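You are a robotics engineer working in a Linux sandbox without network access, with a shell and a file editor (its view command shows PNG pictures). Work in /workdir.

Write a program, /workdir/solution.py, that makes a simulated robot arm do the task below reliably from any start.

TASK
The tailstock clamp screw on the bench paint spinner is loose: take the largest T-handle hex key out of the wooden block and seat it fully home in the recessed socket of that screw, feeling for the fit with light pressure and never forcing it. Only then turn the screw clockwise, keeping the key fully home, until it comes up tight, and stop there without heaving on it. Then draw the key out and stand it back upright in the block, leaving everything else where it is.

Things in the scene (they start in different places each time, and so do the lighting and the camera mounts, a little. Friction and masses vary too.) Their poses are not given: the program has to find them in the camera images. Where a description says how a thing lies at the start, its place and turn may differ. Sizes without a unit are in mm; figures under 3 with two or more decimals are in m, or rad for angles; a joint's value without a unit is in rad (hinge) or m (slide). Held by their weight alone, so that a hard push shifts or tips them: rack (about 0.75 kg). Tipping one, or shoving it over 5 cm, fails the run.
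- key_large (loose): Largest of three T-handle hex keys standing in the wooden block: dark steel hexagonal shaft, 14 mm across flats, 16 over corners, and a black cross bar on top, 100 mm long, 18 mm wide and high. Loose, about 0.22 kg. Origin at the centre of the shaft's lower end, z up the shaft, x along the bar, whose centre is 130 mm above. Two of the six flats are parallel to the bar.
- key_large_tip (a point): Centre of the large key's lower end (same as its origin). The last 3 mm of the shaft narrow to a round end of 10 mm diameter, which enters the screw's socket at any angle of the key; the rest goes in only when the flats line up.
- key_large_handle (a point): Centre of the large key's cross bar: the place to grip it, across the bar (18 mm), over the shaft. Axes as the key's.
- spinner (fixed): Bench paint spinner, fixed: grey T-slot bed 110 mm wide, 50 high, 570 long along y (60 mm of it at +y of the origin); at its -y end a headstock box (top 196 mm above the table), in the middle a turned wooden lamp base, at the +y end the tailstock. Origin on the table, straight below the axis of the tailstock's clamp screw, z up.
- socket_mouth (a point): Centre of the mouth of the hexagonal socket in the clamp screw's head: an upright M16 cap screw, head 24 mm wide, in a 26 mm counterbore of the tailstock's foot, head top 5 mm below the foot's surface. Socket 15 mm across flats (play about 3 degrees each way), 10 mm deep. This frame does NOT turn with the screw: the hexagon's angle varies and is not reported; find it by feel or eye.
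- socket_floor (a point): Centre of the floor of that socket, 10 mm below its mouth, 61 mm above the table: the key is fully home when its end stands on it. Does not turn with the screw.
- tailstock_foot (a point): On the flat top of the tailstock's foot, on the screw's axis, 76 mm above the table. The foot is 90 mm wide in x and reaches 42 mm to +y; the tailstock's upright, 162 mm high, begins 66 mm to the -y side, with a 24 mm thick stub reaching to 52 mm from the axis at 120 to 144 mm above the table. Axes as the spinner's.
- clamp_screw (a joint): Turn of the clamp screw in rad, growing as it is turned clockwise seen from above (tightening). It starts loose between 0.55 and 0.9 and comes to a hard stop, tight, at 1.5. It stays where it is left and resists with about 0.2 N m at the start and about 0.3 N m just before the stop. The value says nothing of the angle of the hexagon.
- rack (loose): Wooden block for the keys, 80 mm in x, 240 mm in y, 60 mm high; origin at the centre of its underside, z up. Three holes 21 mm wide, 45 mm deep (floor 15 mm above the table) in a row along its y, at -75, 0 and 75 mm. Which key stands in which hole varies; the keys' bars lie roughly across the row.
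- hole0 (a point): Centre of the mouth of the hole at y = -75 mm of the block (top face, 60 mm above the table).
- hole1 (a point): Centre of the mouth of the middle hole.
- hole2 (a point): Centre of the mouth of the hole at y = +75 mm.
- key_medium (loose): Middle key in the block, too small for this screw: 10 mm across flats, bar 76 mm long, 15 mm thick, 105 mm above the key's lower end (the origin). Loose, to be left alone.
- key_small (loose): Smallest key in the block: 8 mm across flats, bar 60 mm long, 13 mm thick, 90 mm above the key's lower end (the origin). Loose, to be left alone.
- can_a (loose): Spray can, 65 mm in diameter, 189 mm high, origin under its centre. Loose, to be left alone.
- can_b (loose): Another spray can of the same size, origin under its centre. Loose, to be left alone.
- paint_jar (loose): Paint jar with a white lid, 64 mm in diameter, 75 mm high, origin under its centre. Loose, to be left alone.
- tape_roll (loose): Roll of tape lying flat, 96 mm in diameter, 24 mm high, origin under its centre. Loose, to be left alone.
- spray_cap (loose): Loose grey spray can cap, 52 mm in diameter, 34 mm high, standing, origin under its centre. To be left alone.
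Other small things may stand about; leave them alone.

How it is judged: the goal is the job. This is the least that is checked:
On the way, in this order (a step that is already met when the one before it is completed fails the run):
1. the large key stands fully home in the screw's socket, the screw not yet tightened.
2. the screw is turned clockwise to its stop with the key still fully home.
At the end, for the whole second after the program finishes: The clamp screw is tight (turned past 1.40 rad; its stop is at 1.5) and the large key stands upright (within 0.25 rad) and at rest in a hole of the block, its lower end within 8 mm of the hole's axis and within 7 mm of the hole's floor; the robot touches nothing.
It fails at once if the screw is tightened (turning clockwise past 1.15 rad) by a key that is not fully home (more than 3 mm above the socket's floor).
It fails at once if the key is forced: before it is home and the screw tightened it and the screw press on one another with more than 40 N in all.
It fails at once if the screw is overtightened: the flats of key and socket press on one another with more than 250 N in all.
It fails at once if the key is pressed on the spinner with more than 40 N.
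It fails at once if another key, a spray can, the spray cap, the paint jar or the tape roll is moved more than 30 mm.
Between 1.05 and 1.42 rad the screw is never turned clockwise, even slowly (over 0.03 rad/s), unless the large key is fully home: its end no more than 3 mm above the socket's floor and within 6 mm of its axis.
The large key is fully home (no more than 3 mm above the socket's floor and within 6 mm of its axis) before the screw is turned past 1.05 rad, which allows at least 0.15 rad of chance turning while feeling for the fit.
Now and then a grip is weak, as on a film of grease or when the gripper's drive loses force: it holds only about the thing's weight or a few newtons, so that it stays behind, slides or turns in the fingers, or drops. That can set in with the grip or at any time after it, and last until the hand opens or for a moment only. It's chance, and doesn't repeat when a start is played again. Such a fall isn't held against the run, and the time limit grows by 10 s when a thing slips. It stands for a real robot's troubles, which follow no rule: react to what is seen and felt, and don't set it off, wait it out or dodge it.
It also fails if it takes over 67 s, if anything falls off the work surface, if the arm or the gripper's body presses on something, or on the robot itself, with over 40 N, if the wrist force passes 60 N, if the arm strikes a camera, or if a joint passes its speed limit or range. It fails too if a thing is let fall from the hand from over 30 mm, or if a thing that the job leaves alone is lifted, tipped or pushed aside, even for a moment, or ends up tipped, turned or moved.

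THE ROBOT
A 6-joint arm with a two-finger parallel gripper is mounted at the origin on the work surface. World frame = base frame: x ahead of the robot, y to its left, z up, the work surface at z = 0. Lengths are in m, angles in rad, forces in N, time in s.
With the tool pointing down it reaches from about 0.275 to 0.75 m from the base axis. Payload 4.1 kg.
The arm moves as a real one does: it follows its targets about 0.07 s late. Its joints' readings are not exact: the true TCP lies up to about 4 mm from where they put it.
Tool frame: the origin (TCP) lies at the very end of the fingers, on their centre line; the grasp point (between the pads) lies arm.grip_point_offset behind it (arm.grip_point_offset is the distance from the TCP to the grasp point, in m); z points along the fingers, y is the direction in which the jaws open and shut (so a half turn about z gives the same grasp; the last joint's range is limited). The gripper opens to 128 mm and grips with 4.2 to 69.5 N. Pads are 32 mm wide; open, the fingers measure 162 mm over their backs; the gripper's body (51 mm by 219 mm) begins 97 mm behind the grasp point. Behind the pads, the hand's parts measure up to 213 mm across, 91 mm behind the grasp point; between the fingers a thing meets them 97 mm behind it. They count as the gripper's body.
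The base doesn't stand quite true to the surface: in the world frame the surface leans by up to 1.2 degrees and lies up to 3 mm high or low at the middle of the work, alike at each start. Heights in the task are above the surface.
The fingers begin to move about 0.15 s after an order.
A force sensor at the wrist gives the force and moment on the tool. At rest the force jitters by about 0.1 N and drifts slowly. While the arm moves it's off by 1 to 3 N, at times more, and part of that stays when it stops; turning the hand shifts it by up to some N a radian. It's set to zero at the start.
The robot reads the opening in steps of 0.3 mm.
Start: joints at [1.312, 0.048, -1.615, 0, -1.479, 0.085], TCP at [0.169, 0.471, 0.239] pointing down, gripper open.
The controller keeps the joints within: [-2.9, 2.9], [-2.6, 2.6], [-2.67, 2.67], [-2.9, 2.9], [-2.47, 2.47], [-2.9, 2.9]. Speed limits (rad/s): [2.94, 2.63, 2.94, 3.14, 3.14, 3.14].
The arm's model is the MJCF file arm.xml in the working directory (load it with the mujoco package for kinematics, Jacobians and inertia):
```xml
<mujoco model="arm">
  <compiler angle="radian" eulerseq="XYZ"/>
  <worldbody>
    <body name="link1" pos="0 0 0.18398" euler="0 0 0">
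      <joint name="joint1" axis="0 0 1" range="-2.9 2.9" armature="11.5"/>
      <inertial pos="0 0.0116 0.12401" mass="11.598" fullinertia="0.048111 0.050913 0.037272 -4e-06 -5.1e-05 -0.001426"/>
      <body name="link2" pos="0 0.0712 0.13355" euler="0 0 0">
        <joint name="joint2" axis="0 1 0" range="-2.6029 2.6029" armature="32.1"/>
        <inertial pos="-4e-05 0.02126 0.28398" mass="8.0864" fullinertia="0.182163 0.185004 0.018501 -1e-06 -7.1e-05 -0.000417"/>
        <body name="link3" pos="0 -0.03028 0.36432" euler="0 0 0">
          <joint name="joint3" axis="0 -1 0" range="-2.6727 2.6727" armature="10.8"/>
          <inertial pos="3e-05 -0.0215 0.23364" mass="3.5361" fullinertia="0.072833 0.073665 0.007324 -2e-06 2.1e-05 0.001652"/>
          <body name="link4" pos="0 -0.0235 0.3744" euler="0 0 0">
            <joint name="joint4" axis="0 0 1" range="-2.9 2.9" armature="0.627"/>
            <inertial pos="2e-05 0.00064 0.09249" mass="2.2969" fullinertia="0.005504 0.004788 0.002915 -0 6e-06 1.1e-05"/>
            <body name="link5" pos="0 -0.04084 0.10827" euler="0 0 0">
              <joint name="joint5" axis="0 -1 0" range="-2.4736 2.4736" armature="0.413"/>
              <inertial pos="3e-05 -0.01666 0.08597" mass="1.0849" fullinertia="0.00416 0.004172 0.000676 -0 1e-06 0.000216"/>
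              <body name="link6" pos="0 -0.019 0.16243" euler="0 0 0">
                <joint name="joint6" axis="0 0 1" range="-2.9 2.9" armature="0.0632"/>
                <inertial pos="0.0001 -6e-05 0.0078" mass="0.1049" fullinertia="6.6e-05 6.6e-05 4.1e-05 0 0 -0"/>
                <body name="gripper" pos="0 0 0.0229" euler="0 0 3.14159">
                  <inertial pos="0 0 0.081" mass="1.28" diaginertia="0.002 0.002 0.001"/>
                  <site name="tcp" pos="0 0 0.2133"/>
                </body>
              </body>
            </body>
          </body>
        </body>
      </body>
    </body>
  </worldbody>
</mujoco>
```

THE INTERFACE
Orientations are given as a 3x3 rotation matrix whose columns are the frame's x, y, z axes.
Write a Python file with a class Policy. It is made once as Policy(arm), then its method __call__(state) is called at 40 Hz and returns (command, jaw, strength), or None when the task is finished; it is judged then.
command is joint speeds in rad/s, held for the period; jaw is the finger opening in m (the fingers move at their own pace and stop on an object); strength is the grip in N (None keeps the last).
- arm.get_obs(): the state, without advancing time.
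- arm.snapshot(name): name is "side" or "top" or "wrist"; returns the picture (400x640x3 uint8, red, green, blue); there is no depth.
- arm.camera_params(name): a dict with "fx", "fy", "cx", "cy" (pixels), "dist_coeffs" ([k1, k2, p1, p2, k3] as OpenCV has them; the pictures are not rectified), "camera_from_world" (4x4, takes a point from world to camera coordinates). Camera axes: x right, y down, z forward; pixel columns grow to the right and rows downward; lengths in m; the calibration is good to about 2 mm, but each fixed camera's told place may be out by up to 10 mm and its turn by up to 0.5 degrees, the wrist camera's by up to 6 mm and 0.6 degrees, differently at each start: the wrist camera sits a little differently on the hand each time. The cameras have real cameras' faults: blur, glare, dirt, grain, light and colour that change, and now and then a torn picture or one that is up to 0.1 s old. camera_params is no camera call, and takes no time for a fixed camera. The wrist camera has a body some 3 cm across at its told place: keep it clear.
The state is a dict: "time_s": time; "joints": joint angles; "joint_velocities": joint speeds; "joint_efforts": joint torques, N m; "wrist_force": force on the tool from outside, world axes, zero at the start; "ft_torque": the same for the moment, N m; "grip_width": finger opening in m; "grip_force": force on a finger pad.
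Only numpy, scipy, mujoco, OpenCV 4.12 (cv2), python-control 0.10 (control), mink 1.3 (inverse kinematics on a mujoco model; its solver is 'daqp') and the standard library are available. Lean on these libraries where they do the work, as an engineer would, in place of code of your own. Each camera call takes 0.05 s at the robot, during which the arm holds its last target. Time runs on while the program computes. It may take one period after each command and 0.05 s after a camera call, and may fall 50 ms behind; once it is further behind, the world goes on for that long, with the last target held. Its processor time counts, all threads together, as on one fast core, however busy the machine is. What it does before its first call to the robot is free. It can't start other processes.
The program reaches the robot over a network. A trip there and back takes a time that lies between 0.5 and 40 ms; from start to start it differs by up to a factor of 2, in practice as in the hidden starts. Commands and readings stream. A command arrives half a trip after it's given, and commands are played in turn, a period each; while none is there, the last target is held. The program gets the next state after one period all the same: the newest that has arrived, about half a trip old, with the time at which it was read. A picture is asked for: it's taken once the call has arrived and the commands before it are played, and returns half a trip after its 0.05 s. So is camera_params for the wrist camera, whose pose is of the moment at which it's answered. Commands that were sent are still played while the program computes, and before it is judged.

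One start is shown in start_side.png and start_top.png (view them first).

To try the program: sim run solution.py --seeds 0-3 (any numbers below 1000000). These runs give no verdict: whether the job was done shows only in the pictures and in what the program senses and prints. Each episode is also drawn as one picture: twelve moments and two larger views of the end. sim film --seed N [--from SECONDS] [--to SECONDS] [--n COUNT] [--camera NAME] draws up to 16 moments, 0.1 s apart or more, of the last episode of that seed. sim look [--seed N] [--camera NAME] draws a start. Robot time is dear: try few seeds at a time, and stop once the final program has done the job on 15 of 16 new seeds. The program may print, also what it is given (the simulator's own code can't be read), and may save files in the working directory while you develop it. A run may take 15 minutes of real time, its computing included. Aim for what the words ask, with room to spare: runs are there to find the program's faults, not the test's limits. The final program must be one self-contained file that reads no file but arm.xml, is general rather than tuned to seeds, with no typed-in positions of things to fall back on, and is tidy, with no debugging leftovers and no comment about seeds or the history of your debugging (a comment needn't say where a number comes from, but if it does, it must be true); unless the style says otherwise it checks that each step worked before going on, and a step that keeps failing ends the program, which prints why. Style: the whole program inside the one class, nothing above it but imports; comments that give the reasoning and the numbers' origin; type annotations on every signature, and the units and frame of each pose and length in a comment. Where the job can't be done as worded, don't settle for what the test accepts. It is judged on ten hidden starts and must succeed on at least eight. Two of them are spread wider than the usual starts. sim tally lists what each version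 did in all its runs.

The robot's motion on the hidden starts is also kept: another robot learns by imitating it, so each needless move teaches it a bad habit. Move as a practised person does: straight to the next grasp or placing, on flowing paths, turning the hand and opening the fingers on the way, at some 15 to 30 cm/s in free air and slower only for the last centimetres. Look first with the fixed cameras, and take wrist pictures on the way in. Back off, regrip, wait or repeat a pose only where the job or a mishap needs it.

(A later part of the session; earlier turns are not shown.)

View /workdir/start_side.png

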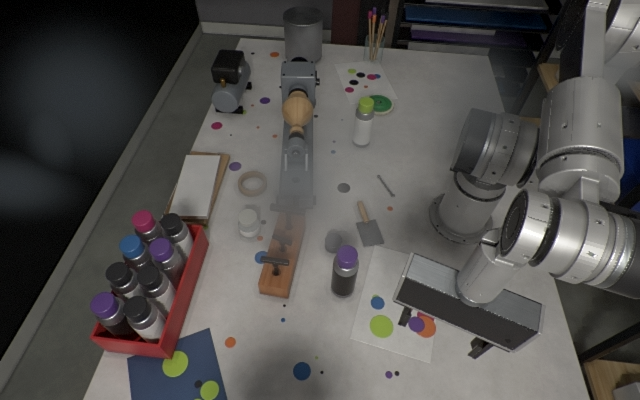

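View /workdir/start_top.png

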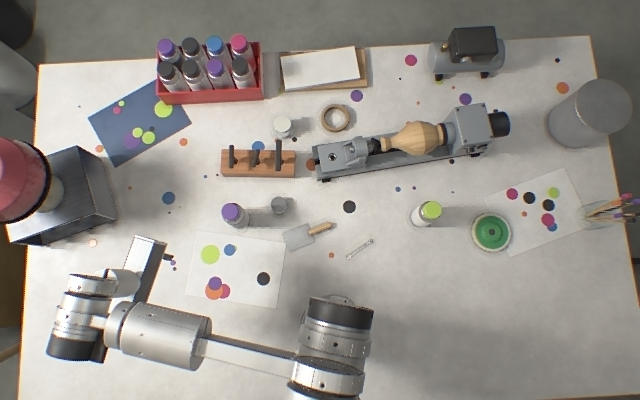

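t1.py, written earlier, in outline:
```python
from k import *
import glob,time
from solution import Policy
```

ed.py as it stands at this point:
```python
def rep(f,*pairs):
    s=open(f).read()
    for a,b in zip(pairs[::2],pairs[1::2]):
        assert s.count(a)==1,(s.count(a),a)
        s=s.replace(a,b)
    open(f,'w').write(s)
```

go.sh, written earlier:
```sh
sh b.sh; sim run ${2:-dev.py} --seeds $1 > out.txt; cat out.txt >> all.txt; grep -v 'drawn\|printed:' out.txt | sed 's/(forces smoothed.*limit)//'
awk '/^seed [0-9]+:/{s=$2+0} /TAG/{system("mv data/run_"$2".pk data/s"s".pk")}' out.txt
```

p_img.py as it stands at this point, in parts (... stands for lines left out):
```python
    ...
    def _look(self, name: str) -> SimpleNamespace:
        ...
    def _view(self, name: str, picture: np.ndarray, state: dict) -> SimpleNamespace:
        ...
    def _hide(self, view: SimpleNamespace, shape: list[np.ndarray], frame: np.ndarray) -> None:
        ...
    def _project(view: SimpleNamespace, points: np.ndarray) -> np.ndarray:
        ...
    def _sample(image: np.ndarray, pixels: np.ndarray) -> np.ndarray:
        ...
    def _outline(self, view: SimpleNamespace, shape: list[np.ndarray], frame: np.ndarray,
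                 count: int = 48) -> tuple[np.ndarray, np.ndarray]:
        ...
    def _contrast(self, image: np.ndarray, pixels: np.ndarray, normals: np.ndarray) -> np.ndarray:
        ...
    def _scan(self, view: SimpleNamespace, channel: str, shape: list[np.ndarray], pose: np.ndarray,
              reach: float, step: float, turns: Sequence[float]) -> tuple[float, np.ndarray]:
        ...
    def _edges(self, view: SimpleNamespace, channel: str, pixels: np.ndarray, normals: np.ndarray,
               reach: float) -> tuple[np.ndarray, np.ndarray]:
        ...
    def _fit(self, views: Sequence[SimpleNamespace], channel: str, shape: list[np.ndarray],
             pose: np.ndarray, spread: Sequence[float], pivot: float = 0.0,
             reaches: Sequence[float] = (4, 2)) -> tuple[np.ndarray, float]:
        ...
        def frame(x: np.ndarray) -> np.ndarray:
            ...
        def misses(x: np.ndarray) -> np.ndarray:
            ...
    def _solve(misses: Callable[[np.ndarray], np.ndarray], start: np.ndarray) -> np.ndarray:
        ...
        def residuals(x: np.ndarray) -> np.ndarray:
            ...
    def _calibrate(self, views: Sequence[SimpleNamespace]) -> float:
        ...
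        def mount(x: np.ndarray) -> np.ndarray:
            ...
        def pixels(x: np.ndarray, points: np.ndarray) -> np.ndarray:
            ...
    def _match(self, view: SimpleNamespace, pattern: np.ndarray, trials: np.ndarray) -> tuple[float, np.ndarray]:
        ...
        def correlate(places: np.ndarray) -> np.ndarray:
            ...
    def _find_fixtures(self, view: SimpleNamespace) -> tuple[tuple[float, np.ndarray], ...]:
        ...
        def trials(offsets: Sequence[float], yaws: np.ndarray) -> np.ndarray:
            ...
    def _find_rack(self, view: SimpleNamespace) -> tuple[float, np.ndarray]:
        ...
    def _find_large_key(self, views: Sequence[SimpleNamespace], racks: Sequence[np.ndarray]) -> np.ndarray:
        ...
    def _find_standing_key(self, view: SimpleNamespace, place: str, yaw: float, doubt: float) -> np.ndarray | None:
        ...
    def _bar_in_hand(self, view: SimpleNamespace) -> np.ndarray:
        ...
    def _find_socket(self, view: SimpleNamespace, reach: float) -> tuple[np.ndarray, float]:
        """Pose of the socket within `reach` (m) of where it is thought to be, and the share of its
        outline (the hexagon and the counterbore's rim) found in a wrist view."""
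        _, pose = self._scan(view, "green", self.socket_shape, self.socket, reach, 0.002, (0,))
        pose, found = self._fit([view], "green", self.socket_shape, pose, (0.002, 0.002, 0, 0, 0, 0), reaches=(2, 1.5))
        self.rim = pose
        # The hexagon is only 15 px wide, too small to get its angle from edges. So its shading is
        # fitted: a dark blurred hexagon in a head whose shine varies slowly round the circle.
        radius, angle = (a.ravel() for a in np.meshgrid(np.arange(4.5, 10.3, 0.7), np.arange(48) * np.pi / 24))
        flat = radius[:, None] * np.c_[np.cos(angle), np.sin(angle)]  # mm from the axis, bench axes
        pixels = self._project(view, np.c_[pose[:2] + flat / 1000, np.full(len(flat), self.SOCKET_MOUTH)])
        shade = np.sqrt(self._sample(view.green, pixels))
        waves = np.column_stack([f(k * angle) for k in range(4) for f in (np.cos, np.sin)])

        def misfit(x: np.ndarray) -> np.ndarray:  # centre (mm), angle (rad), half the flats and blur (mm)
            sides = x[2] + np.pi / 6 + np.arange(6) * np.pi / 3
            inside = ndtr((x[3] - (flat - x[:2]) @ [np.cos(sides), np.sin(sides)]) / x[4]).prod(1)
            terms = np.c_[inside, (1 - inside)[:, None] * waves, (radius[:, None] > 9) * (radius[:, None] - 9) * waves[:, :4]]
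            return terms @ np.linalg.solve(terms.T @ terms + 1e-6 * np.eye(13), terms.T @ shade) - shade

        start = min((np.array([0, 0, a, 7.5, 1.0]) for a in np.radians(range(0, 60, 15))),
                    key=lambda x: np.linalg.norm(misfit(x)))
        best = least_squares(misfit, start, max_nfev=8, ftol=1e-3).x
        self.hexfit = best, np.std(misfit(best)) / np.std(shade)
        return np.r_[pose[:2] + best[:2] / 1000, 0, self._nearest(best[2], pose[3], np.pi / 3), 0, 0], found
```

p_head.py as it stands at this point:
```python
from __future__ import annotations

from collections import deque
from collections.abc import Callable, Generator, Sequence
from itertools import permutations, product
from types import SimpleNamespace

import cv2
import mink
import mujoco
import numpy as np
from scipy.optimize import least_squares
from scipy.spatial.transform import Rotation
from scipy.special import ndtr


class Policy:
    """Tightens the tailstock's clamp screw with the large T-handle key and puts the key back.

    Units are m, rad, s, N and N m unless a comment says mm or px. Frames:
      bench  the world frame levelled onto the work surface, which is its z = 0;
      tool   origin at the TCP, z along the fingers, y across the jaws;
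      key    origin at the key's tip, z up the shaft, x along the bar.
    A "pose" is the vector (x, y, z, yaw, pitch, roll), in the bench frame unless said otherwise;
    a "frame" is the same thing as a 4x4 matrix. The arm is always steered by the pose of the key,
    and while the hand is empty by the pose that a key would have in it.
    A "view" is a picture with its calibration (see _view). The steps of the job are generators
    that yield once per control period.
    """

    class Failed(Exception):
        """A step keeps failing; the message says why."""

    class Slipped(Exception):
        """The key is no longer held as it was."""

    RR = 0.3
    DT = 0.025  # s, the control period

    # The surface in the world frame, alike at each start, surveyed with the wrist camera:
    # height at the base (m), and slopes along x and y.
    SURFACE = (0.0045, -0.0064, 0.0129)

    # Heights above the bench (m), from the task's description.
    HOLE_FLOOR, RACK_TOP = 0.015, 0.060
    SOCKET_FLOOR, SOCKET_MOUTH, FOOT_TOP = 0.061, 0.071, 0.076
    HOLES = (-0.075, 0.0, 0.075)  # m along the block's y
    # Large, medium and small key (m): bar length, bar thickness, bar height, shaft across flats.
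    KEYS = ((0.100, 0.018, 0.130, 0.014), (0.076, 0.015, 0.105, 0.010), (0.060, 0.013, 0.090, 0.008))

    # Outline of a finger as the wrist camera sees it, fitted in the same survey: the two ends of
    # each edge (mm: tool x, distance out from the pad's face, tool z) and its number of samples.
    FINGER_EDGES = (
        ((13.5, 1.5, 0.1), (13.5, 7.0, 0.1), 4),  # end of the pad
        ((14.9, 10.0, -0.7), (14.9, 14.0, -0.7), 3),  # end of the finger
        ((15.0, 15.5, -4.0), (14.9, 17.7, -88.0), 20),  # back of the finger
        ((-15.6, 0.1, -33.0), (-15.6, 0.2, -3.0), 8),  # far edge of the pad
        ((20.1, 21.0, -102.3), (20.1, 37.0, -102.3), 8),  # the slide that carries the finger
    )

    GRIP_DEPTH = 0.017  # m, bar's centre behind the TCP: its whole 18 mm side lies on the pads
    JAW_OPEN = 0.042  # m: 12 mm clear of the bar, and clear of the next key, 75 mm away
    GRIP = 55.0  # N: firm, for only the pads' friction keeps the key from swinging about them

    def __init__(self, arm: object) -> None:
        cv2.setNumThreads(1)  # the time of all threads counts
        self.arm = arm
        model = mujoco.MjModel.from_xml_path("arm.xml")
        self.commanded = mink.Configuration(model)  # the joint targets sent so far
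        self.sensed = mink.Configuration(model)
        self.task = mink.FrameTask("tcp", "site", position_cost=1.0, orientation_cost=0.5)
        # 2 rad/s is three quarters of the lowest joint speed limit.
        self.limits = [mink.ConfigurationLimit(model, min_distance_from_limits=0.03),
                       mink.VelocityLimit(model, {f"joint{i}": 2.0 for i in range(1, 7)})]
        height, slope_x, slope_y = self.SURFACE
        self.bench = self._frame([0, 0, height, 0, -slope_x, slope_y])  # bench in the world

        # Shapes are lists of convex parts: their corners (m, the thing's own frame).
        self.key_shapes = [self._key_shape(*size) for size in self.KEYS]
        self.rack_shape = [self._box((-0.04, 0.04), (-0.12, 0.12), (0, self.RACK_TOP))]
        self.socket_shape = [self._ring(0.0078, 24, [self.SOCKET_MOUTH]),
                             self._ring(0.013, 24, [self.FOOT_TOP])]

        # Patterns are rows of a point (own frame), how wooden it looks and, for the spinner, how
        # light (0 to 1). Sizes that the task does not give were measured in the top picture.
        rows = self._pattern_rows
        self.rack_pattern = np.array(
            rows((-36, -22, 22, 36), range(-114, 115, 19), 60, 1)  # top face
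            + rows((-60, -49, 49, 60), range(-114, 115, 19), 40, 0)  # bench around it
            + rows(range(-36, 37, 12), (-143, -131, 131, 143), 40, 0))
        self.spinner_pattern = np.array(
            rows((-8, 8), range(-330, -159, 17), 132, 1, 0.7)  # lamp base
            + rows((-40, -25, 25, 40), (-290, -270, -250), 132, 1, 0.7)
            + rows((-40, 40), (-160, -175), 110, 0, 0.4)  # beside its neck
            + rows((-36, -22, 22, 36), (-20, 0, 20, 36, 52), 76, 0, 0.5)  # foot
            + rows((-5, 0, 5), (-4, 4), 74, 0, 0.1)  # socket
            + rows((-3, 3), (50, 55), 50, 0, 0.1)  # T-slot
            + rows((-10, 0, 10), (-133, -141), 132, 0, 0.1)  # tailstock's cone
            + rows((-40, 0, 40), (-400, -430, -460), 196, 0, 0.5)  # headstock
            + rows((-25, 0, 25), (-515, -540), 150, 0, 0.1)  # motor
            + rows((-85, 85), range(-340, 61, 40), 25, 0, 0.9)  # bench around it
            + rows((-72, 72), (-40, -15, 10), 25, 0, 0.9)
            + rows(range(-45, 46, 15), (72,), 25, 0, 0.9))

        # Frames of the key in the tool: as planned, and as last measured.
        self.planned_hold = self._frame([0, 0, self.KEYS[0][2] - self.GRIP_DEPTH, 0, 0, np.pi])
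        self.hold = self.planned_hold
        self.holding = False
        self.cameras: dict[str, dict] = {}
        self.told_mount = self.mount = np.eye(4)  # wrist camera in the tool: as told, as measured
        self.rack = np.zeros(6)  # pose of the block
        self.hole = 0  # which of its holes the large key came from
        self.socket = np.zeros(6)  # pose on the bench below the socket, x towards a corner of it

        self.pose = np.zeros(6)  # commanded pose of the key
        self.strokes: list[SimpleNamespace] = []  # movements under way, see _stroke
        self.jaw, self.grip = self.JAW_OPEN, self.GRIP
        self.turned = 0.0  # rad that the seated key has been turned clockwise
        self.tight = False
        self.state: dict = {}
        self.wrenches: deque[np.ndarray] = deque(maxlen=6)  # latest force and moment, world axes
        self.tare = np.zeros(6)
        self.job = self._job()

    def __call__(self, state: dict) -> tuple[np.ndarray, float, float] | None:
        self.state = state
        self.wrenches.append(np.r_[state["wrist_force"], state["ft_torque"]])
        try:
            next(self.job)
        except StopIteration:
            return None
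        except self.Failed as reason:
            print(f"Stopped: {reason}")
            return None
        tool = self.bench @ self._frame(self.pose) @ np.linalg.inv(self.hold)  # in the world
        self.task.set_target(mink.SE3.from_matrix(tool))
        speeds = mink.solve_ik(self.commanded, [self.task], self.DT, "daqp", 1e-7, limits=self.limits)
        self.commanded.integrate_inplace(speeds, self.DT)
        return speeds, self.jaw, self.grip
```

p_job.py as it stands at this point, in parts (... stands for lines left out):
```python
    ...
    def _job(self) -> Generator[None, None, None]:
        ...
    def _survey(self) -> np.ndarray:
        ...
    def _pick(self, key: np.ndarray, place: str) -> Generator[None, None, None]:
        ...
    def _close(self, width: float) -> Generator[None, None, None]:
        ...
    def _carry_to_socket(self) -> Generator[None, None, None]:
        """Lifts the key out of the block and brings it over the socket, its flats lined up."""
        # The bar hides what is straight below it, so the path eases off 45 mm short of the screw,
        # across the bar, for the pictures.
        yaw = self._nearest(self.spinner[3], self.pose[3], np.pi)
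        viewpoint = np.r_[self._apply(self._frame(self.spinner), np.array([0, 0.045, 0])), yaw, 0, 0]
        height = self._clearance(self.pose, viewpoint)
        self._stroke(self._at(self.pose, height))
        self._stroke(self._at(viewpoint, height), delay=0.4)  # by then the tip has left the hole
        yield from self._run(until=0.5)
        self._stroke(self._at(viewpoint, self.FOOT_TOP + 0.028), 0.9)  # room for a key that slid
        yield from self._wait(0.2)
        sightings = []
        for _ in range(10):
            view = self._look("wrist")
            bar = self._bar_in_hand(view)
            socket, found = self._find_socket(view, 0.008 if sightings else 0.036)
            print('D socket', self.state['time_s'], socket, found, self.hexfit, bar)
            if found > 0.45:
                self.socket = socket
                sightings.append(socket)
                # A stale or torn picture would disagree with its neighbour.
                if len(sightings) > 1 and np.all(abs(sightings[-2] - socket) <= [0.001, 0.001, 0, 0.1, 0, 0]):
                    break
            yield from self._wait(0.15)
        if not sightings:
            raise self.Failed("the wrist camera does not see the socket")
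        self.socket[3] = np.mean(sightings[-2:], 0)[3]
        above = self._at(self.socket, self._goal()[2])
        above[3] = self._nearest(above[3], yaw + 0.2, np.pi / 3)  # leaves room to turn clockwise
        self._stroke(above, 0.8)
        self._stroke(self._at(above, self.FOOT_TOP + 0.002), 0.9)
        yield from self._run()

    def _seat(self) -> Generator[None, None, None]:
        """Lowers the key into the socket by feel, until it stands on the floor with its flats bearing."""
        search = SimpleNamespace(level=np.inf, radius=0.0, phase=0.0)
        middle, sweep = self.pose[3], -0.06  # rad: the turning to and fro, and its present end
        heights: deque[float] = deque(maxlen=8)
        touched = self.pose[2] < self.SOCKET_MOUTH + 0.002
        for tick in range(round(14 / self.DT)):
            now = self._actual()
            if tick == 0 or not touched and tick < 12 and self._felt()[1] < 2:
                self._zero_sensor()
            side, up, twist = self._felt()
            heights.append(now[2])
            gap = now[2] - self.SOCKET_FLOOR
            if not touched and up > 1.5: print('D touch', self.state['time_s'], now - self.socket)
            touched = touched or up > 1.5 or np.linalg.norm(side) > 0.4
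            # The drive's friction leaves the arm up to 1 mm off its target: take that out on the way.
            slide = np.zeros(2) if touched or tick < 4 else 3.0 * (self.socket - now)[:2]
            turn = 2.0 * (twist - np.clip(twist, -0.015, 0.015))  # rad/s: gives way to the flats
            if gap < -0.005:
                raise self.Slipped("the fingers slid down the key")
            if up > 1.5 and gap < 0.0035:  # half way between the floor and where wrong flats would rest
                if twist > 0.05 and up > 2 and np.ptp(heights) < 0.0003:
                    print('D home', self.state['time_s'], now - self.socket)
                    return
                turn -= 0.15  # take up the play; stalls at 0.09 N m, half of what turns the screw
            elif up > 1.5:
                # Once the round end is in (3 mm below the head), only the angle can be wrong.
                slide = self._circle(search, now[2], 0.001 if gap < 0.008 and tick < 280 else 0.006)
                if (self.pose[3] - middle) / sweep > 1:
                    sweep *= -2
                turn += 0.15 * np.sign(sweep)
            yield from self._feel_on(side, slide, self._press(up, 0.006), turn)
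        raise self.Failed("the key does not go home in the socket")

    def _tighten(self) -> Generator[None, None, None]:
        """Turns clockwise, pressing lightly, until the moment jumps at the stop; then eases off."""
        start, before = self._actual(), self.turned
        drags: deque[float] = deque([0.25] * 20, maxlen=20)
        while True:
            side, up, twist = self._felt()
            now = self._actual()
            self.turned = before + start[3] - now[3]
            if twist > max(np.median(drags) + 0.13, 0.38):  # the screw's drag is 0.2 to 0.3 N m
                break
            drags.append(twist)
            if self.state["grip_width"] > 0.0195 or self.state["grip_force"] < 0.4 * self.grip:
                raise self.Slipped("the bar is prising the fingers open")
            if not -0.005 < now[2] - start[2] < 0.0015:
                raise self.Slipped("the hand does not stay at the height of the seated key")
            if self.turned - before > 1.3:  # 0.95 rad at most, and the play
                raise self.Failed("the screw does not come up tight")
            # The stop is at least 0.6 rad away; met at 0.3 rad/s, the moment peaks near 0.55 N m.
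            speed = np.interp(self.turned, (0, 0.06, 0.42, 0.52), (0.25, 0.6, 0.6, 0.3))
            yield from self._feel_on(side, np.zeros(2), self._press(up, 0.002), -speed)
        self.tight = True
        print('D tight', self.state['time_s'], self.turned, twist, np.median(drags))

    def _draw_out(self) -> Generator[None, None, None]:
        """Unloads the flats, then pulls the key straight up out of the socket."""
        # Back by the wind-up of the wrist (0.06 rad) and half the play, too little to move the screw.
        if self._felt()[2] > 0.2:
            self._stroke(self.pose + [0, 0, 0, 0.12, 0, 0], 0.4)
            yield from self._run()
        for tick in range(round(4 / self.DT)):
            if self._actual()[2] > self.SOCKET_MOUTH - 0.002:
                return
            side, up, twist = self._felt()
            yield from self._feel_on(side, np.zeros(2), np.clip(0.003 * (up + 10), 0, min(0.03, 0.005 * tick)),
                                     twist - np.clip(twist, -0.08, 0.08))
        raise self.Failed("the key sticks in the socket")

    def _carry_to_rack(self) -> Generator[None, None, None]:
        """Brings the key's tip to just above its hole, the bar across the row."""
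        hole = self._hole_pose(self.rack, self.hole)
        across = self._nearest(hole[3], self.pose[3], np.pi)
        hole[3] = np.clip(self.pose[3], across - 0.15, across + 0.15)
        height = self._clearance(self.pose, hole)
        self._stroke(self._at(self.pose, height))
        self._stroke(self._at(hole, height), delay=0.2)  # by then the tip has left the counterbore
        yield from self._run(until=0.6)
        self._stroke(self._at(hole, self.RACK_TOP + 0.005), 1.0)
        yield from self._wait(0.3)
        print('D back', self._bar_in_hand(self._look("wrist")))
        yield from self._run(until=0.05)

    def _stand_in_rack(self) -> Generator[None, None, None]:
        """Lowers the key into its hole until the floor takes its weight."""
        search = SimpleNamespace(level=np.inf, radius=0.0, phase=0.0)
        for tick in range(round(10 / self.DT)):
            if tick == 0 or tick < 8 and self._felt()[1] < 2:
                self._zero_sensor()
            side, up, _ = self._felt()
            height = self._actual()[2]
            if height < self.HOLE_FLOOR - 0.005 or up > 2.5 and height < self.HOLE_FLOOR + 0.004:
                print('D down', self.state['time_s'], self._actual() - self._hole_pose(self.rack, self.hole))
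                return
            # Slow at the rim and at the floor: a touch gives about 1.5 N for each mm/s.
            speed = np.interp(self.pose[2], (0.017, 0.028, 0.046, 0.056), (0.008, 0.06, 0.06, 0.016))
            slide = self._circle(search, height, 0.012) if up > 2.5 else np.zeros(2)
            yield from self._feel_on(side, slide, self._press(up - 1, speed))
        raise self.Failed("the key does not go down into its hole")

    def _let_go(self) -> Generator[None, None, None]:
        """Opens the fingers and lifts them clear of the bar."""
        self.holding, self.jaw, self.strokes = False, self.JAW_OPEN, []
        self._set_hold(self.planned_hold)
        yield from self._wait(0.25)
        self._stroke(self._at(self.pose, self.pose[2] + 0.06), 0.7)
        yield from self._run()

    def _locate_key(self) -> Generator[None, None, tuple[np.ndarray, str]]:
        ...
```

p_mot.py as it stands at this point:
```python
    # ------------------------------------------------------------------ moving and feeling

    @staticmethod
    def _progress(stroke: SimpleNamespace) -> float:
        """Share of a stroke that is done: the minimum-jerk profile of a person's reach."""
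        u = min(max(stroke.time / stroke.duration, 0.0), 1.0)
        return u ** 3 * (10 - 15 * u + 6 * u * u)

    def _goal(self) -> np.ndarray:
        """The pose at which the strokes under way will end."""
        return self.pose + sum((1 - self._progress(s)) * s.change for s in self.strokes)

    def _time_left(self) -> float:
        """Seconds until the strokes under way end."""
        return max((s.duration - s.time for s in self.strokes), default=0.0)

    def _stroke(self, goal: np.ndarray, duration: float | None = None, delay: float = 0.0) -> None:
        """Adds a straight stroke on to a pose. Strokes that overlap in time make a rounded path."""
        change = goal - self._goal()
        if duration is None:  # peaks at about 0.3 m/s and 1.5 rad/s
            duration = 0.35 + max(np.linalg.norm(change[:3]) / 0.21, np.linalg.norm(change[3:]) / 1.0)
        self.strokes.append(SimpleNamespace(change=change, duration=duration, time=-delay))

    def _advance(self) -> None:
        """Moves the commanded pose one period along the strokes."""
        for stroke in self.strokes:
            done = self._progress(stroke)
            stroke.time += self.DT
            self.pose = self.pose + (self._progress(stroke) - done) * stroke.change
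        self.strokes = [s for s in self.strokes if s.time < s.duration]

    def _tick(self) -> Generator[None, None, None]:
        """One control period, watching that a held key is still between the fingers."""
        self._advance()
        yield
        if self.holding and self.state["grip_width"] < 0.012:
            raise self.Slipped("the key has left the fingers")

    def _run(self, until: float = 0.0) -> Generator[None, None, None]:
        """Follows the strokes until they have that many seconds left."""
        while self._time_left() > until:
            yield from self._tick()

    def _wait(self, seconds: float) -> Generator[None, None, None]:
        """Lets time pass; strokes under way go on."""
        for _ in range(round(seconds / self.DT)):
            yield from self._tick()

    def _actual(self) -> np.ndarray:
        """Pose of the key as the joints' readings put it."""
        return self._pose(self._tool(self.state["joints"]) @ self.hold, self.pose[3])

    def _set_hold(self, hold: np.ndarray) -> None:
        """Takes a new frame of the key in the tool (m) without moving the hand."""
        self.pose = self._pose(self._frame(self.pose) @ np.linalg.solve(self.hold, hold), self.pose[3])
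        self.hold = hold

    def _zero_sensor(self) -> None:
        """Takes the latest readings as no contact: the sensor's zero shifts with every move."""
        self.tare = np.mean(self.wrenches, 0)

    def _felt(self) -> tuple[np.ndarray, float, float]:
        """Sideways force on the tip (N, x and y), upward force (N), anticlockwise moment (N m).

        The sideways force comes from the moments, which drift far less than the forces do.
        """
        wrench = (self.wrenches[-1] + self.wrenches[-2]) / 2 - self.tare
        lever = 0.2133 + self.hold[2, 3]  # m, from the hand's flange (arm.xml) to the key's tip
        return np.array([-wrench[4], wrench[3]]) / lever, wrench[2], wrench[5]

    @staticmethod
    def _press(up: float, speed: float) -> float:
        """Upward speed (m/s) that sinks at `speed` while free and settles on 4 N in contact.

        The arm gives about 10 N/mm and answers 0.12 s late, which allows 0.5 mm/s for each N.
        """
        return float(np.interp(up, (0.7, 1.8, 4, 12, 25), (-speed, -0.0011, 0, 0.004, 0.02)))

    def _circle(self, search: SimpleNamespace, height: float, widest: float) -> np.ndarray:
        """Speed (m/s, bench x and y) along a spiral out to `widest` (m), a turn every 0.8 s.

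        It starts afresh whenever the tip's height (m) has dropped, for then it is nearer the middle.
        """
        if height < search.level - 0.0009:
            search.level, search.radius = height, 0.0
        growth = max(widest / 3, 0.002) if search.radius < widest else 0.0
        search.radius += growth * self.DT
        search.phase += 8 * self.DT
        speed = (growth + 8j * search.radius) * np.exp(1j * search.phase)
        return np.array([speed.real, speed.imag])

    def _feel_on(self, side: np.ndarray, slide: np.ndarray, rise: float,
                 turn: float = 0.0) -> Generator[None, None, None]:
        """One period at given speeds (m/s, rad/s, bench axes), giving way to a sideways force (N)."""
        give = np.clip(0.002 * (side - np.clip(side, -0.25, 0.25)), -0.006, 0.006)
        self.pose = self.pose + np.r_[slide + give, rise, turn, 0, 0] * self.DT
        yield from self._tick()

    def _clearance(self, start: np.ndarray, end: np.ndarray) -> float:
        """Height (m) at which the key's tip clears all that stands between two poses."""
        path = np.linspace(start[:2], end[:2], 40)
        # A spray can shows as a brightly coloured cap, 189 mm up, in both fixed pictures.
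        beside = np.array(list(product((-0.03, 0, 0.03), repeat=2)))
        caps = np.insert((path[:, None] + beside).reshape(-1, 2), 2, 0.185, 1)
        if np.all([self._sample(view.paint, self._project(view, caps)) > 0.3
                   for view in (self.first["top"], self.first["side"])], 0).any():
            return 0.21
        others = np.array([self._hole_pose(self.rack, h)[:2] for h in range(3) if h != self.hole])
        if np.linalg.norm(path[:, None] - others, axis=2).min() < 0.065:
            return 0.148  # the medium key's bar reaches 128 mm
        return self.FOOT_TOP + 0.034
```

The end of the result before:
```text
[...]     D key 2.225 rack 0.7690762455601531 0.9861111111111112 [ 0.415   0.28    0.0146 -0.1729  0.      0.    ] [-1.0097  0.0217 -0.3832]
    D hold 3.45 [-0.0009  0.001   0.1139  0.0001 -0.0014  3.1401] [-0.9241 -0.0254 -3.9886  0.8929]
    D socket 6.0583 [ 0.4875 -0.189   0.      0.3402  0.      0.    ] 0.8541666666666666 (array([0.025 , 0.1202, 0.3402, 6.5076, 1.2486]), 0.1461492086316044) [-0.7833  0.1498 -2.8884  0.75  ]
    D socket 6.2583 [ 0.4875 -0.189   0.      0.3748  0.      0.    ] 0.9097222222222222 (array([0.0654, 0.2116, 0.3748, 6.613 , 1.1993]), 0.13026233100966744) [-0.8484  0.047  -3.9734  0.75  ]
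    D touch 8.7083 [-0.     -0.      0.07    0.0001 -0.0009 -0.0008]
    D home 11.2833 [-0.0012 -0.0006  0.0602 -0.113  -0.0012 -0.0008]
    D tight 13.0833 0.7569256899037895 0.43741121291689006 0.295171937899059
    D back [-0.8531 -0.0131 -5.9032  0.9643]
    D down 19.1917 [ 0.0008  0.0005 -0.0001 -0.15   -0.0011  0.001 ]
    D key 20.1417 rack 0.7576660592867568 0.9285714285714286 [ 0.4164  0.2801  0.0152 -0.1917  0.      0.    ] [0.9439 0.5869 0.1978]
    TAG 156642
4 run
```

```bash
cd /workdir; cat > ps.py <<'E'
from t1 import *
import sys,matplotlib.pyplot as plt
S=Policy(None);N=len(sys.argv)-1;f,X=plt.subplots(5,N,figsize=(21,13),squeeze=False)
for x,s in zip(X.T,sys.argv[1:]):
    d=pickle.load(open(f'data/s{s}.pk','rb'));L=[l for l in d['log'] if '_seat' in l['step']][25:];t=[l['time_s'] for l in L]
    A=np.array([S._pose(S._tool(l['joints'])@l['hold'],l['pose'][3]) for l in L]);C=np.array([l['pose'] for l in L]);W=np.array([np.r_[l['wrist_force'],l['ft_torque']]-l['tare'] for l in L]);m=d['pics'][-1]['socket'][:2]
    x[0].plot(t,(A[:,:2]-m)*1e3);x[1].plot(t,A[:,2]*1e3,t,C[:,2]*1e3,'--');x[2].plot(t,A[:,3]-A[0,3]);x[3].plot(t,W[:,2]);x[4].plot(t,-W[:,4]/.33,t,W[:,3]/.33,t,W[:,5]*10);x[0].set_title(s)
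    for y in x:y.grid()
plt.tight_layout();plt.savefig('m.png',dpi=90)
E
python ps.py 0 1 2 3; cat > pk.py <<'E'
from t1 import *
import sys
S=Policy(None);V=[]
for s in sys.argv[1:]:
    d=pickle.load(open(f'data/s{s}.pk','rb'));S.cameras=d['cams'];S.mount=d['mount'];n=0
    for p in d['pics']:
        v=S._view(p['n'],p['im'],p['o0']);k=d['pics'][-1]['socket']
        if p['n']=='wrist' and p['holding'] and .03<np.linalg.norm(v.tool[:2,3]-k[:2])<.1 and n<2:
            n+=1;u,w=S._project(v,np.r_[k[:2],.071]).round().astype(int);im=cv2.resize(p['im'][w-20:w+20,u-20:u+20],None,fx=6,fy=6,interpolation=cv2.INTER_CUBIC);im=cv2.convertScaleAbs(im,alpha=220/np.percentile(im,90));cv2.putText(im,s,(5,20),0,.7,(255,0,0),2);V.append(im)
V+=[V[0]*0]*(-len(V)%8);cv2.imwrite('m2.png',np.vstack([np.hstack(V[i:i+8]) for i in range(0,len(V),8)])[...,::-1])
E
python pk.py 0 1 2 3
```

View /workdir/m.png

View /workdir/m2.png

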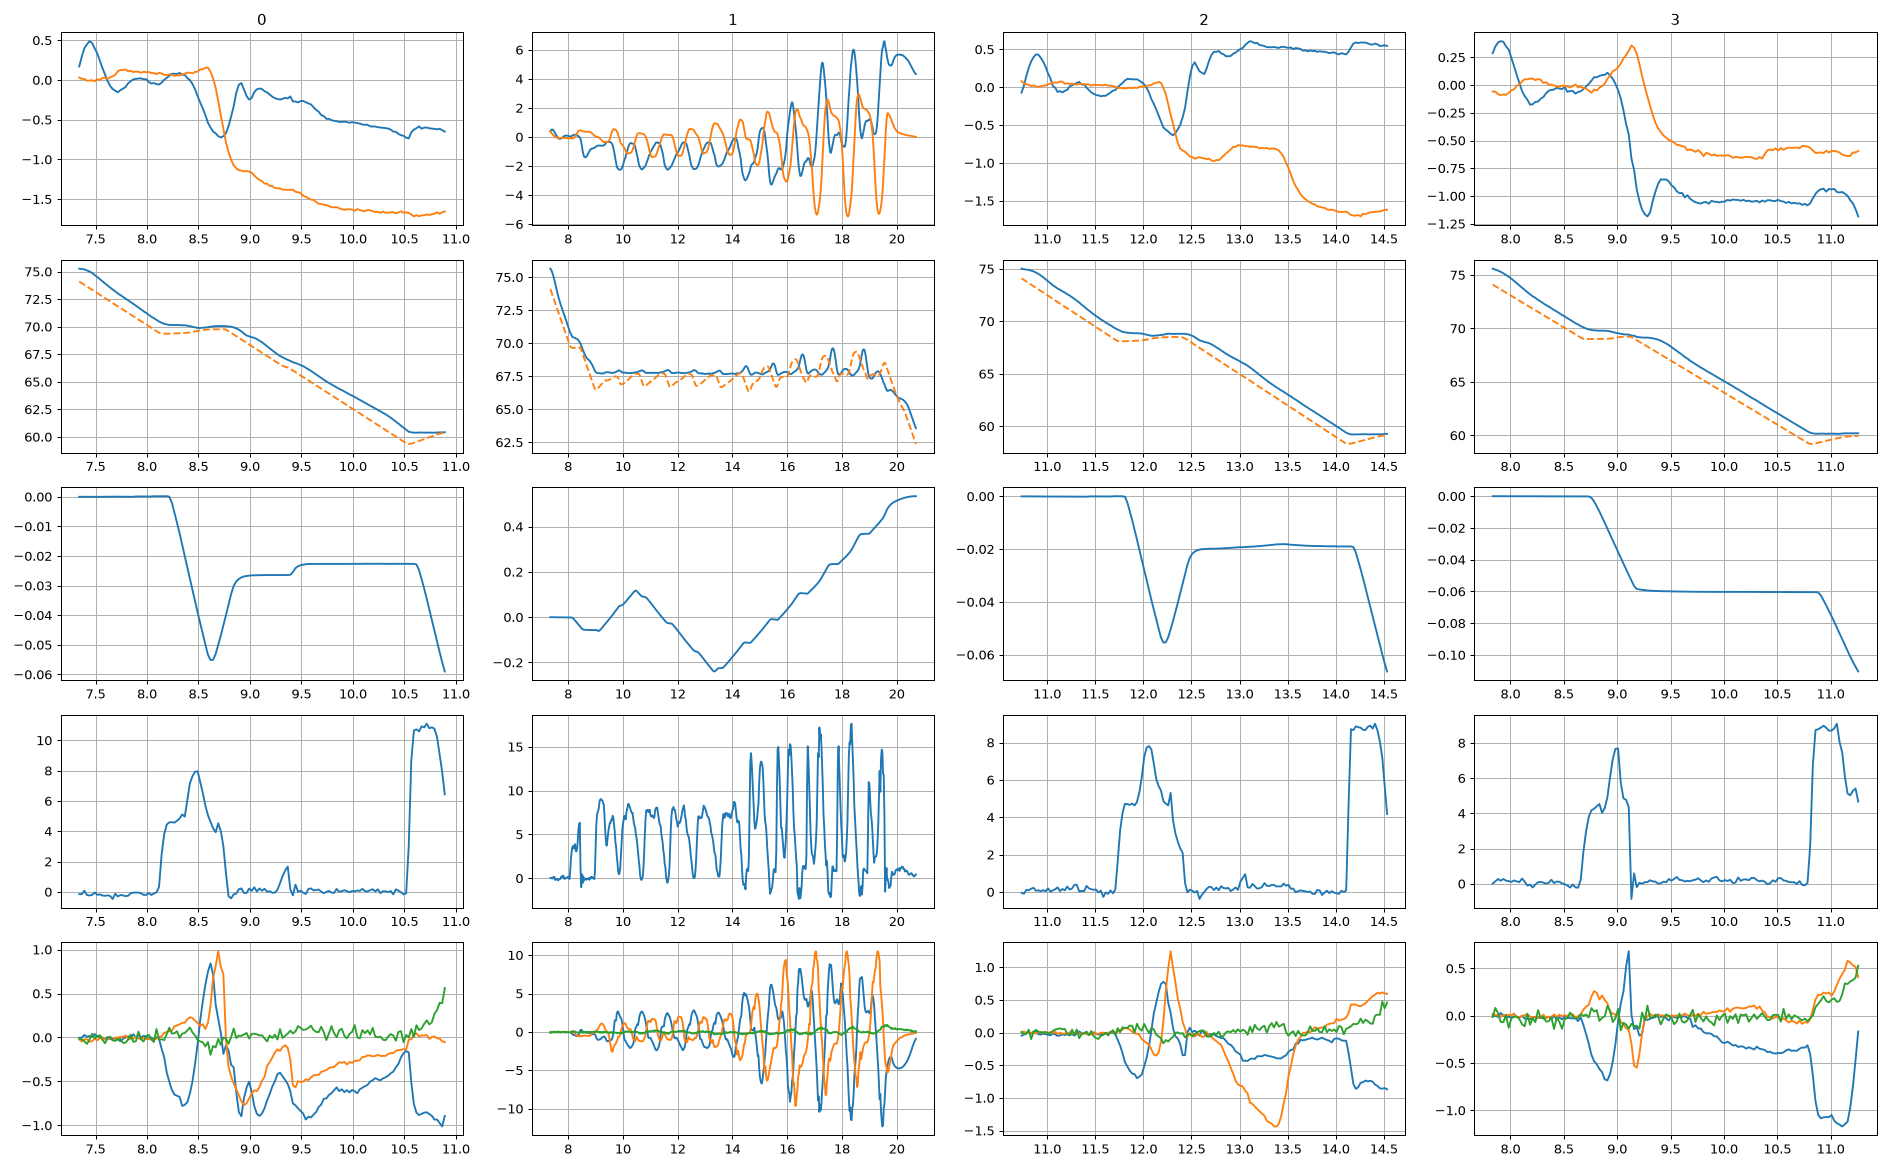

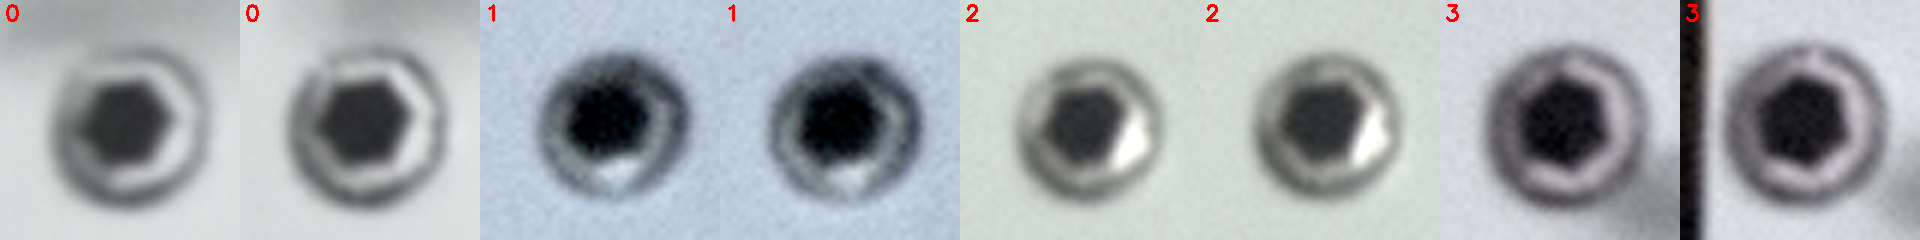

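```bash
cd /workdir; cat > t6.py <<'E'
from t1 import *
import sys
S=Policy(None);T={'0':-.41,'1':0.0,'2':-.36,'3':.31}
for s in sys.argv[1:]:
    d=pickle.load(open(f'data/s{s}.pk','rb'));S.cameras=d['cams'];S.mount=d['mount'];n=0;k=d['pics'][-1]['socket']
    L=[l for l in d['log'] if '_tighten' in l['step']]
    tr=T.get(s) if s in T else L[0]['pose'][3]+.09
    for p in d['pics']:
        v=S._view(p['n'],p['im'],p['o0'])
        if p['n']=='wrist' and p['holding'] and .03<np.linalg.norm(v.tool[:2,3]-k[:2])<.1 and n<2:
            n+=1;S.socket=k;pose,_=S._find_socket(v,.004);o=[pose[3]];am=[]
            a=np.arange(72)*np.pi/36;r=np.arange(3,12,.25)
            P=pose[:2]+r[None,:,None]*np.c_[np.cos(a),np.sin(a)][:,None]/1e3;px=S._project(v,np.insert(P,2,.071,2))
            G=cv2.remap(p['im'].astype('f4').mean(2),px.astype('f4'),None,cv2.INTER_CUBIC)
            dark=G[:,r<4.5].mean();ring=G[:,(r>8.5)&(r<10.5)].mean()
            for lo,hi in((.05,.3),(.1,.5),(0,.8),(-1,9)):
                e=np.clip((G-dark)/(ring-dark),lo,hi)[:,(r>5.5)&(r<9.5)].sum(1)*.25/(min(hi,1)-max(lo,0));h=-(e*np.exp(6j*a)).mean()*2;o.append(np.angle(h)/6);am.append(abs(h))
            print(s,np.degrees([S._nearest(x-tr,0,np.pi/3) for x in o]).round(1),np.round(am,2),round(dark),round(ring))
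E
python t6.py 0 1 2 3
```

```text
0 [-1.5  1.5  0.9 -0.   0.4] [0.16 0.28 0.28 0.34] 52 179
0 [-1.1 -0.8 -0.8 -1.4 -0.7] [0.24 0.32 0.29 0.36] 48 183
1 [-28.8  -0.4  -0.2   1.1   1.6] [0.17 0.22 0.23 0.3 ] 2 44
1 [-29.7   5.8   1.2   0.3   0.6] [0.09 0.13 0.13 0.17] 1 43
2 [ 0.5  0.8  1.8  0.5 -0.9] [0.08 0.16 0.14 0.19] 30 101
2 [1.9 1.4 2.7 1.8 0.4] [0.14 0.19 0.16 0.21] 29 98
3 [2.8 1.6 1.7 1.2 1.9] [0.22 0.31 0.34 0.43] 9 69
3 [3.7 2.6 2.7 2.4 3. ] [0.25 0.32 0.3  0.4 ] 11 73
```

```bash
cd /workdir; python - <<'E'
from ed import rep
s=open('p_img.py').read()
s=s[:s.index("        self.rim = pose")]+'''        # The hexagon is only 15 px wide, too small to get its angle from edges. But on circles that
        # cross its sides the picture darkens six times a turn, at the corners: take that wave's phase.
        angles = np.arange(72) * np.pi / 36
        rings = np.linspace(0.0055, 0.0095, 12)[:, None, None] * np.c_[np.cos(angles), np.sin(angles), 0 * angles]
        shade = self._sample(view.green, self._project(view, rings + [*pose[:2], self.SOCKET_MOUTH]))
        pose[3] = self._nearest(np.angle(-shade.sum(0) @ np.exp(6j * angles)) / 6, pose[3], np.pi / 3)
        return pose, found
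'''
open('p_img.py','w').write(s)
rep('p_head.py','from scipy.special import ndtr\n','','(0.0045, -0.0064, 0.0129)','(0.0016, -0.002, 0.0155)','with the wrist camera:','by wrist camera and touch:')
s=open('p_job.py').read()
a=s.index("    def _seat");b=s.index("    def _tighten")
s=s[:a]+'''    def _seat(self) -> Generator[None, None, None]:
        """Works the key into the socket until it stands on the floor and its flats bear.

        Where it comes to rest tells what is wrong: 10 mm above the floor it is on the screw's head,
        7 mm above it the round end is in but the flats do not line up.
        """
        self._zero_sensor()
        yield from self._sink(aim=self.pose[2] > self.SOCKET_MOUTH)
        outcome = "dropped"
        for _ in range(8):
            gap, yaw, previous = self._actual()[2] - self.SOCKET_FLOOR, self.pose[3], outcome
            print('D rest', self.state['time_s'], outcome, (self._actual() - self.socket)[:3] * 1000, round(self._nearest(yaw - self.socket[3], 0, np.pi / 3), 3))
            if previous == "loose" or previous == "dropped" and gap > 0.0083:
                outcome = yield from self._feel_for_hole(0.006)
            else:
                outcome = yield from self._feel_for_flats()
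            if outcome == "bears":
                gap = self._actual()[2] - self.SOCKET_FLOOR
                if previous == "bears" or abs(gap) < 0.0025 and 0 < yaw - self.pose[3] < 0.18:
                    print('D home', self.state['time_s'], (self._actual() - self.socket)[:3] * 1000, round(self._nearest(self.pose[3] - self.socket[3], 0, np.pi / 3), 3), round(self.pose[3], 2))
                    if abs(gap) > 0.0025:  # let go of, it will sink home under its own weight
                        raise self.Slipped("the key is in the socket but has shifted in the fingers")
                    return
                # The flats may have caught just inside the mouth: ease them, to let it sink on.
                self._stroke(self.pose + [0, 0, 0, 0.06 * np.sign(self._felt()[2]), 0, 0], 0.3)
            yield from self._sink(aim=False)
        raise self.Failed("the key does not go home in the socket")

    def _sink(self, aim: bool) -> Generator[None, None, None]:
        """Lowers the key over the screw until it rests on something, giving way to what it meets."""
        resting = 0
        for tick in range(round(5 / self.DT)):
            if aim and tick < 10 and self._felt()[1] < 2:  # the last move is still dying away
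                self._zero_sensor()
            side, up, twist = self._felt()
            now = self._actual()
            resting = resting + 1 if (up > 1.5 or now[2] < self.SOCKET_FLOOR - 0.006) and not self.strokes else 0
            if resting == 5:
                return
            # Friction leaves the arm up to 1 mm off its target: take that out until something is felt.
            aim = aim and up < 1.5 and (tick < 10 or np.linalg.norm(side) < 0.4)
            slide = 3.0 * (self.socket - now)[:2] * (aim and tick > 3)
            speed = np.interp(self.pose[2] - self.SOCKET_MOUTH, (0.001, 0.004), (0.006, 0.012))
            yield from self._feel_on(side, slide, self._press(up, speed), 2 * (twist - np.clip(twist, -0.015, 0.015)))

    def _feel_for_hole(self, widest: float) -> Generator[None, None, str]:
        """Spirals out to `widest` (m) under light pressure, a turn every 0.8 s.

        Ends when the tip has "dropped", or is "caught" by a wall, or has "missed" the hole.
        """
        start, level, radius, phase = self.pose, self._actual()[2], 0.0, 0.0
        growth = widest / 3  # m/s: the turns lie closer than the hole's catch is wide
        for _ in range(round(5 / self.DT)):
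            side, up, _ = self._felt()
            if self._actual()[2] < level - 0.001:
                return "dropped"
            if np.linalg.norm(side) > 2.5 + 0.5 * up:  # more than friction gives
                self._stroke(np.r_[(start + self.pose)[:2] / 2, self.pose[2:]], 0.3)
                return "caught"
            if radius > widest:
                break
            slide = 0j
            if up > 1.5:
                radius, phase = radius + growth * self.DT, phase + 8 * self.DT
                slide = (growth + 8j * radius) * np.exp(1j * phase)
            yield from self._feel_on(side, np.array([slide.real, slide.imag]), self._press(up, 0.006))
        self._stroke(np.r_[start[:2], self.pose[2:]], 0.4)
        return "missed"

    def _feel_for_flats(self) -> Generator[None, None, str]:
        """Turns under light pressure, through the play clockwise, then back by a full sixth of a turn.

        Ends when the key has "dropped", or its flats meet resistance ("bears"), or it stays "loose".
        """
        start, level, direction = self.pose[3], self._actual()[2], -1
        for _ in range(round(8 / self.DT)):
            side, up, twist = self._felt()
            if self._actual()[2] < level - 0.001 and up < 1.5:
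                return "dropped"
            if -direction * twist > 0.06:  # a third of what turns the screw
                return "bears"
            if self.pose[3] < start - 0.2:
                direction = 1
            if self.pose[3] > start + 1.0:
                break
            # The zero of the moment wanders by 0.06 N m per rad of turn: let it follow, over 1 s.
            self.tare[5] += np.clip(twist, -0.02, 0.02) * self.DT
            # At 0.25 rad/s the 0.12 rad of play last long enough for the drop to be felt.
            turn = 0.25 * direction + 2 * twist if up > 1.2 or self.pose[2] < self.SOCKET_FLOOR - 0.005 else 0.0
            rise = self._press(up, 0.006)
            yield from self._feel_on(side, np.zeros(2), rise if self.pose[2] > self.SOCKET_FLOOR - 0.007 else max(rise, 0), turn)
        return "loose"

'''+s[b:]
a=s.index("    def _stand_in_rack");b=s.index("    def _let_go")
s=s[:a]+'''    def _stand_in_rack(self) -> Generator[None, None, None]:
        """Lowers the key into its hole until the floor takes its weight."""
        misses = 0
        for tick in range(round(8 / self.DT)):
            if tick == 0 or tick < 8 and self._felt()[1] < 2:
                self._zero_sensor()
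            side, up, _ = self._felt()
            height = self._actual()[2]
            if height < self.HOLE_FLOOR - 0.005 or up > 2.5 and height < self.RACK_TOP - 0.015 and np.linalg.norm(side) < 2:
                print('D down', self.state['time_s'], (self._actual() - self._hole_pose(self.rack, self.hole))[:3] * 1000)
                return
            if up > 3 and height > self.RACK_TOP - 0.005:
                misses += (yield from self._feel_for_hole(0.012)) != "dropped"
                if misses == 3:
                    break
            # Slow at the rim and at the floor: a touch gives about 1.5 N for each mm/s.
            speed = np.interp(self.pose[2], (0.016, 0.026, 0.048, 0.057), (0.007, 0.07, 0.07, 0.018))
            yield from self._feel_on(side, np.zeros(2), self._press(up - 1, speed))
        raise self.Failed("the key does not go down into its hole")

'''+s[b:]
s=s.replace(" self.hexfit,","").replace("delay=0.2)  # by then the tip has left the counterbore","delay=0.3)  # by then it is out, or has plainly stayed behind")
open('p_job.py','w').write(s)
s=open('p_mot.py').read()
a=s.index("    def _circle");b=s.index("    def _feel_on");open('p_mot.py','w').write(s[:a]+s[b:])
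E
sh go.sh 1,4-8 | grep -v 'survey\|D key\|TAG'
```

```text
seed 1: ran (19.83 s, 0.27 s of it while the program computed)
  peaks : {'wrist_N': 11.64, 'joint_speed': 0.39}
    D hold 3.5167 [-0.0007  0.0012  0.114  -0.0001 -0.001   3.1396] [-1.225   0.2429 -3.6276  0.9643]
    D socket 5.6167 [ 0.5407  0.0062  0.     -0.0364  0.      0.    ] 0.8888888888888888 [-0.7365  0.4522 -2.0652  0.8214]
    D socket 5.8167 [0.5403 0.0066 0.     0.0093 0.     0.    ] 0.9236111111111112 [-0.5049  0.3411  0.4066  0.75  ]
    D rest 7.85 dropped [ 0.033  -0.3001 70.4766] -0.0
    D rest 9.575 dropped [ 0.135   0.6824 61.0648] -0.0
    D home 10.0 [ 0.1612  0.7329 61.0903] -0.095 -0.11
    D tight 12.0 0.8219429678775637 0.414729548364581 0.2273783494594923
    D back [-1.3998  0.3162 -3.4468  0.8929]
    D down 17.475 [ 0.7805  0.7525 -0.0684]
seed 4: ran (20.62 s, 0.27 s of it while the program computed)
  peaks : {'wrist_N': 10.73, 'joint_speed': 0.26}
    D hold 3.7833 [-0.0013  0.0001  0.114  -0.0006 -0.002   3.141 ] [-1.2509  0.0362 -4.5117  0.8214]
    D socket 6.2917 [ 0.5118 -0.1639  0.      0.261   0.      0.    ] 0.9027777777777778 [-0.0626  0.1518 -1.3491  0.9643]
    D socket 6.4917 [ 0.5118 -0.1639  0.      0.2337  0.      0.    ] 0.9097222222222222 [-0.0669  0.1674 -0.9259  1.    ]
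    D rest 10.1417 dropped [ 0.1296 -0.1359 60.8891] 0.0
    D home 10.8167 [-0.0334  0.2536 60.9707] -0.155 0.09
    D tight 12.4167 0.7010518314278251 0.409394825692737 0.26449764784419055
    D back [0.056  0.1433 1.0267 0.9286]
    D down 18.275 [ 0.918   0.5161 -0.0322]
seed 5: ran (21.7 s, 0.23 s of it while the program computed)
  peaks : {'wrist_N': 10.36, 'joint_speed': 0.22}
    D hold 3.7333 [-0.0009  0.001   0.1141  0.     -0.0016  3.1399] [-0.7662  0.0834 -0.9577  0.9286]
    D socket 6.3083 [ 0.6349 -0.0723  0.     -0.2808  0.      0.    ] 0.9930555555555556 [-0.8182  0.0582 -1.2528  0.7857]
    D socket 6.5167 [ 0.6352 -0.0729  0.     -0.1874  0.      0.    ] 0.9930555555555556 [-0.7607  0.12   -0.5189  0.8571]
    D rest 8.5667 dropped [ 0.0194 -0.0989 70.5016] 0.0
    D rest 10.3667 dropped [ 0.1838  0.9981 61.0294] -0.0
    D home 10.8917 [ 0.262   1.0573 61.0476] -0.125 -0.36
    D tight 13.4917 1.002447732694832 0.4515699606603831 0.17735246862782514
    D back [-0.7229  0.2412 -0.8813  0.8571]
    D down 19.4 [ 0.7916  0.5642 -0.0495]
seed 6: ran (20.1 s, 0.27 s of it while the program computed)
  peaks : {'wrist_N': 11.4, 'joint_speed': 0.38}
    D hold 3.825 [-0.0005  0.0011  0.1138 -0.     -0.0009  3.1399] [-0.4945  0.2256 -0.4936  0.9643]
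    D socket 5.875 [ 0.4498 -0.0695  0.      0.2845  0.      0.    ] 0.7222222222222222 [-0.2108  0.1202 -1.0575  0.7931]
    D socket 6.0833 [ 0.4498 -0.0695  0.      0.2935  0.      0.    ] 0.7986111111111112 [0.0362 0.3383 1.4744 0.8571]
    D rest 8.1583 dropped [-0.0358  0.0217 70.0541] 0.0
    D rest 10.0833 dropped [-0.7943  0.3972 60.6515] 0.0
    D home 10.5333 [-1.2305  0.4977 60.7299] -0.089 0.2
    D tight 12.3833 0.7757805230199807 0.5778680404062464 0.4174619589836596
    D back [ 0.002   0.2087 -0.2554  0.8966]
    D down 17.7333 [ 0.9239  0.5001 -0.0517]
seed 7: ran (20.39 s, 0.2 s of it while the program computed)
  peaks : {'wrist_N': 11.32, 'joint_speed': 0.23}
    D hold 3.6917 [-0.0011  0.0005  0.1138 -0.     -0.0017  3.1408] [-0.7131  0.0309 -4.2758  0.8929]
    D socket 5.95 [ 0.5918 -0.1026  0.      0.1905  0.      0.    ] 0.8888888888888888 [ 0.3155  0.1571 -2.8348  0.7333]
    D socket 6.15 [ 0.5942 -0.1036  0.      0.1769  0.      0.    ] 0.8958333333333334 [-0.1552  0.1501 -2.3241  0.7857]
    D socket 6.3583 [ 0.5917 -0.1022  0.      0.1967  0.      0.    ] 0.8888888888888888 [-0.2052  0.167  -2.0747  0.8214]
    D socket 6.5583 [ 0.5923 -0.1025  0.      0.1862  0.      0.    ] 0.8 [-0.3844  0.1375 -2.3689  0.7143]
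    D rest 10.1833 dropped [-0.5067  0.0268 61.0583] 0.0
    D home 10.8083 [-0.8299  0.3343 61.1346] -0.145 0.05
    D tight 12.5083 0.7321463375248045 0.42731258736822325 0.2708676965833807
    D back [-0.4114  0.0957 -3.9945  0.8966]
    D down 18.0917 [ 0.8813  0.5559 -0.0674]
seed 8: ran (21.47 s, 0.18 s of it while the program computed)
  peaks : {'wrist_N': 13.47, 'joint_speed': 0.53}
    D hold 3.9167 [-0.001   0.001   0.1141 -0.0001 -0.0016  3.14  ] [-0.6152 -0.053  -6.4718  0.9333]
    D socket 6.15 [ 0.5237 -0.1587  0.     -0.1763  0.      0.    ] 0.625 [-0.0615  0.0635 -3.6086  0.931 ]
    D socket 6.3667 [ 0.5236 -0.1587  0.     -0.1085  0.      0.    ] 0.75 [-0.071   0.0732 -3.2215  0.8966]
    D rest 8.4 dropped [ 0.011   0.0667 70.5729] -0.0
    D rest 10.65 dropped [-0.896  -1.4021 60.9538] -0.0
    D home 11.125 [-1.4696 -0.9982 61.0147] -0.097 0.81
    D tight 13.625 0.9713749795767045 0.4185190321118863 0.26200706793083317
    D back [-0.1845 -0.0071 -6.6781  0.9667]
    D down 19.1667 [ 1.0418  0.4893 -0.0907]
6 run
```

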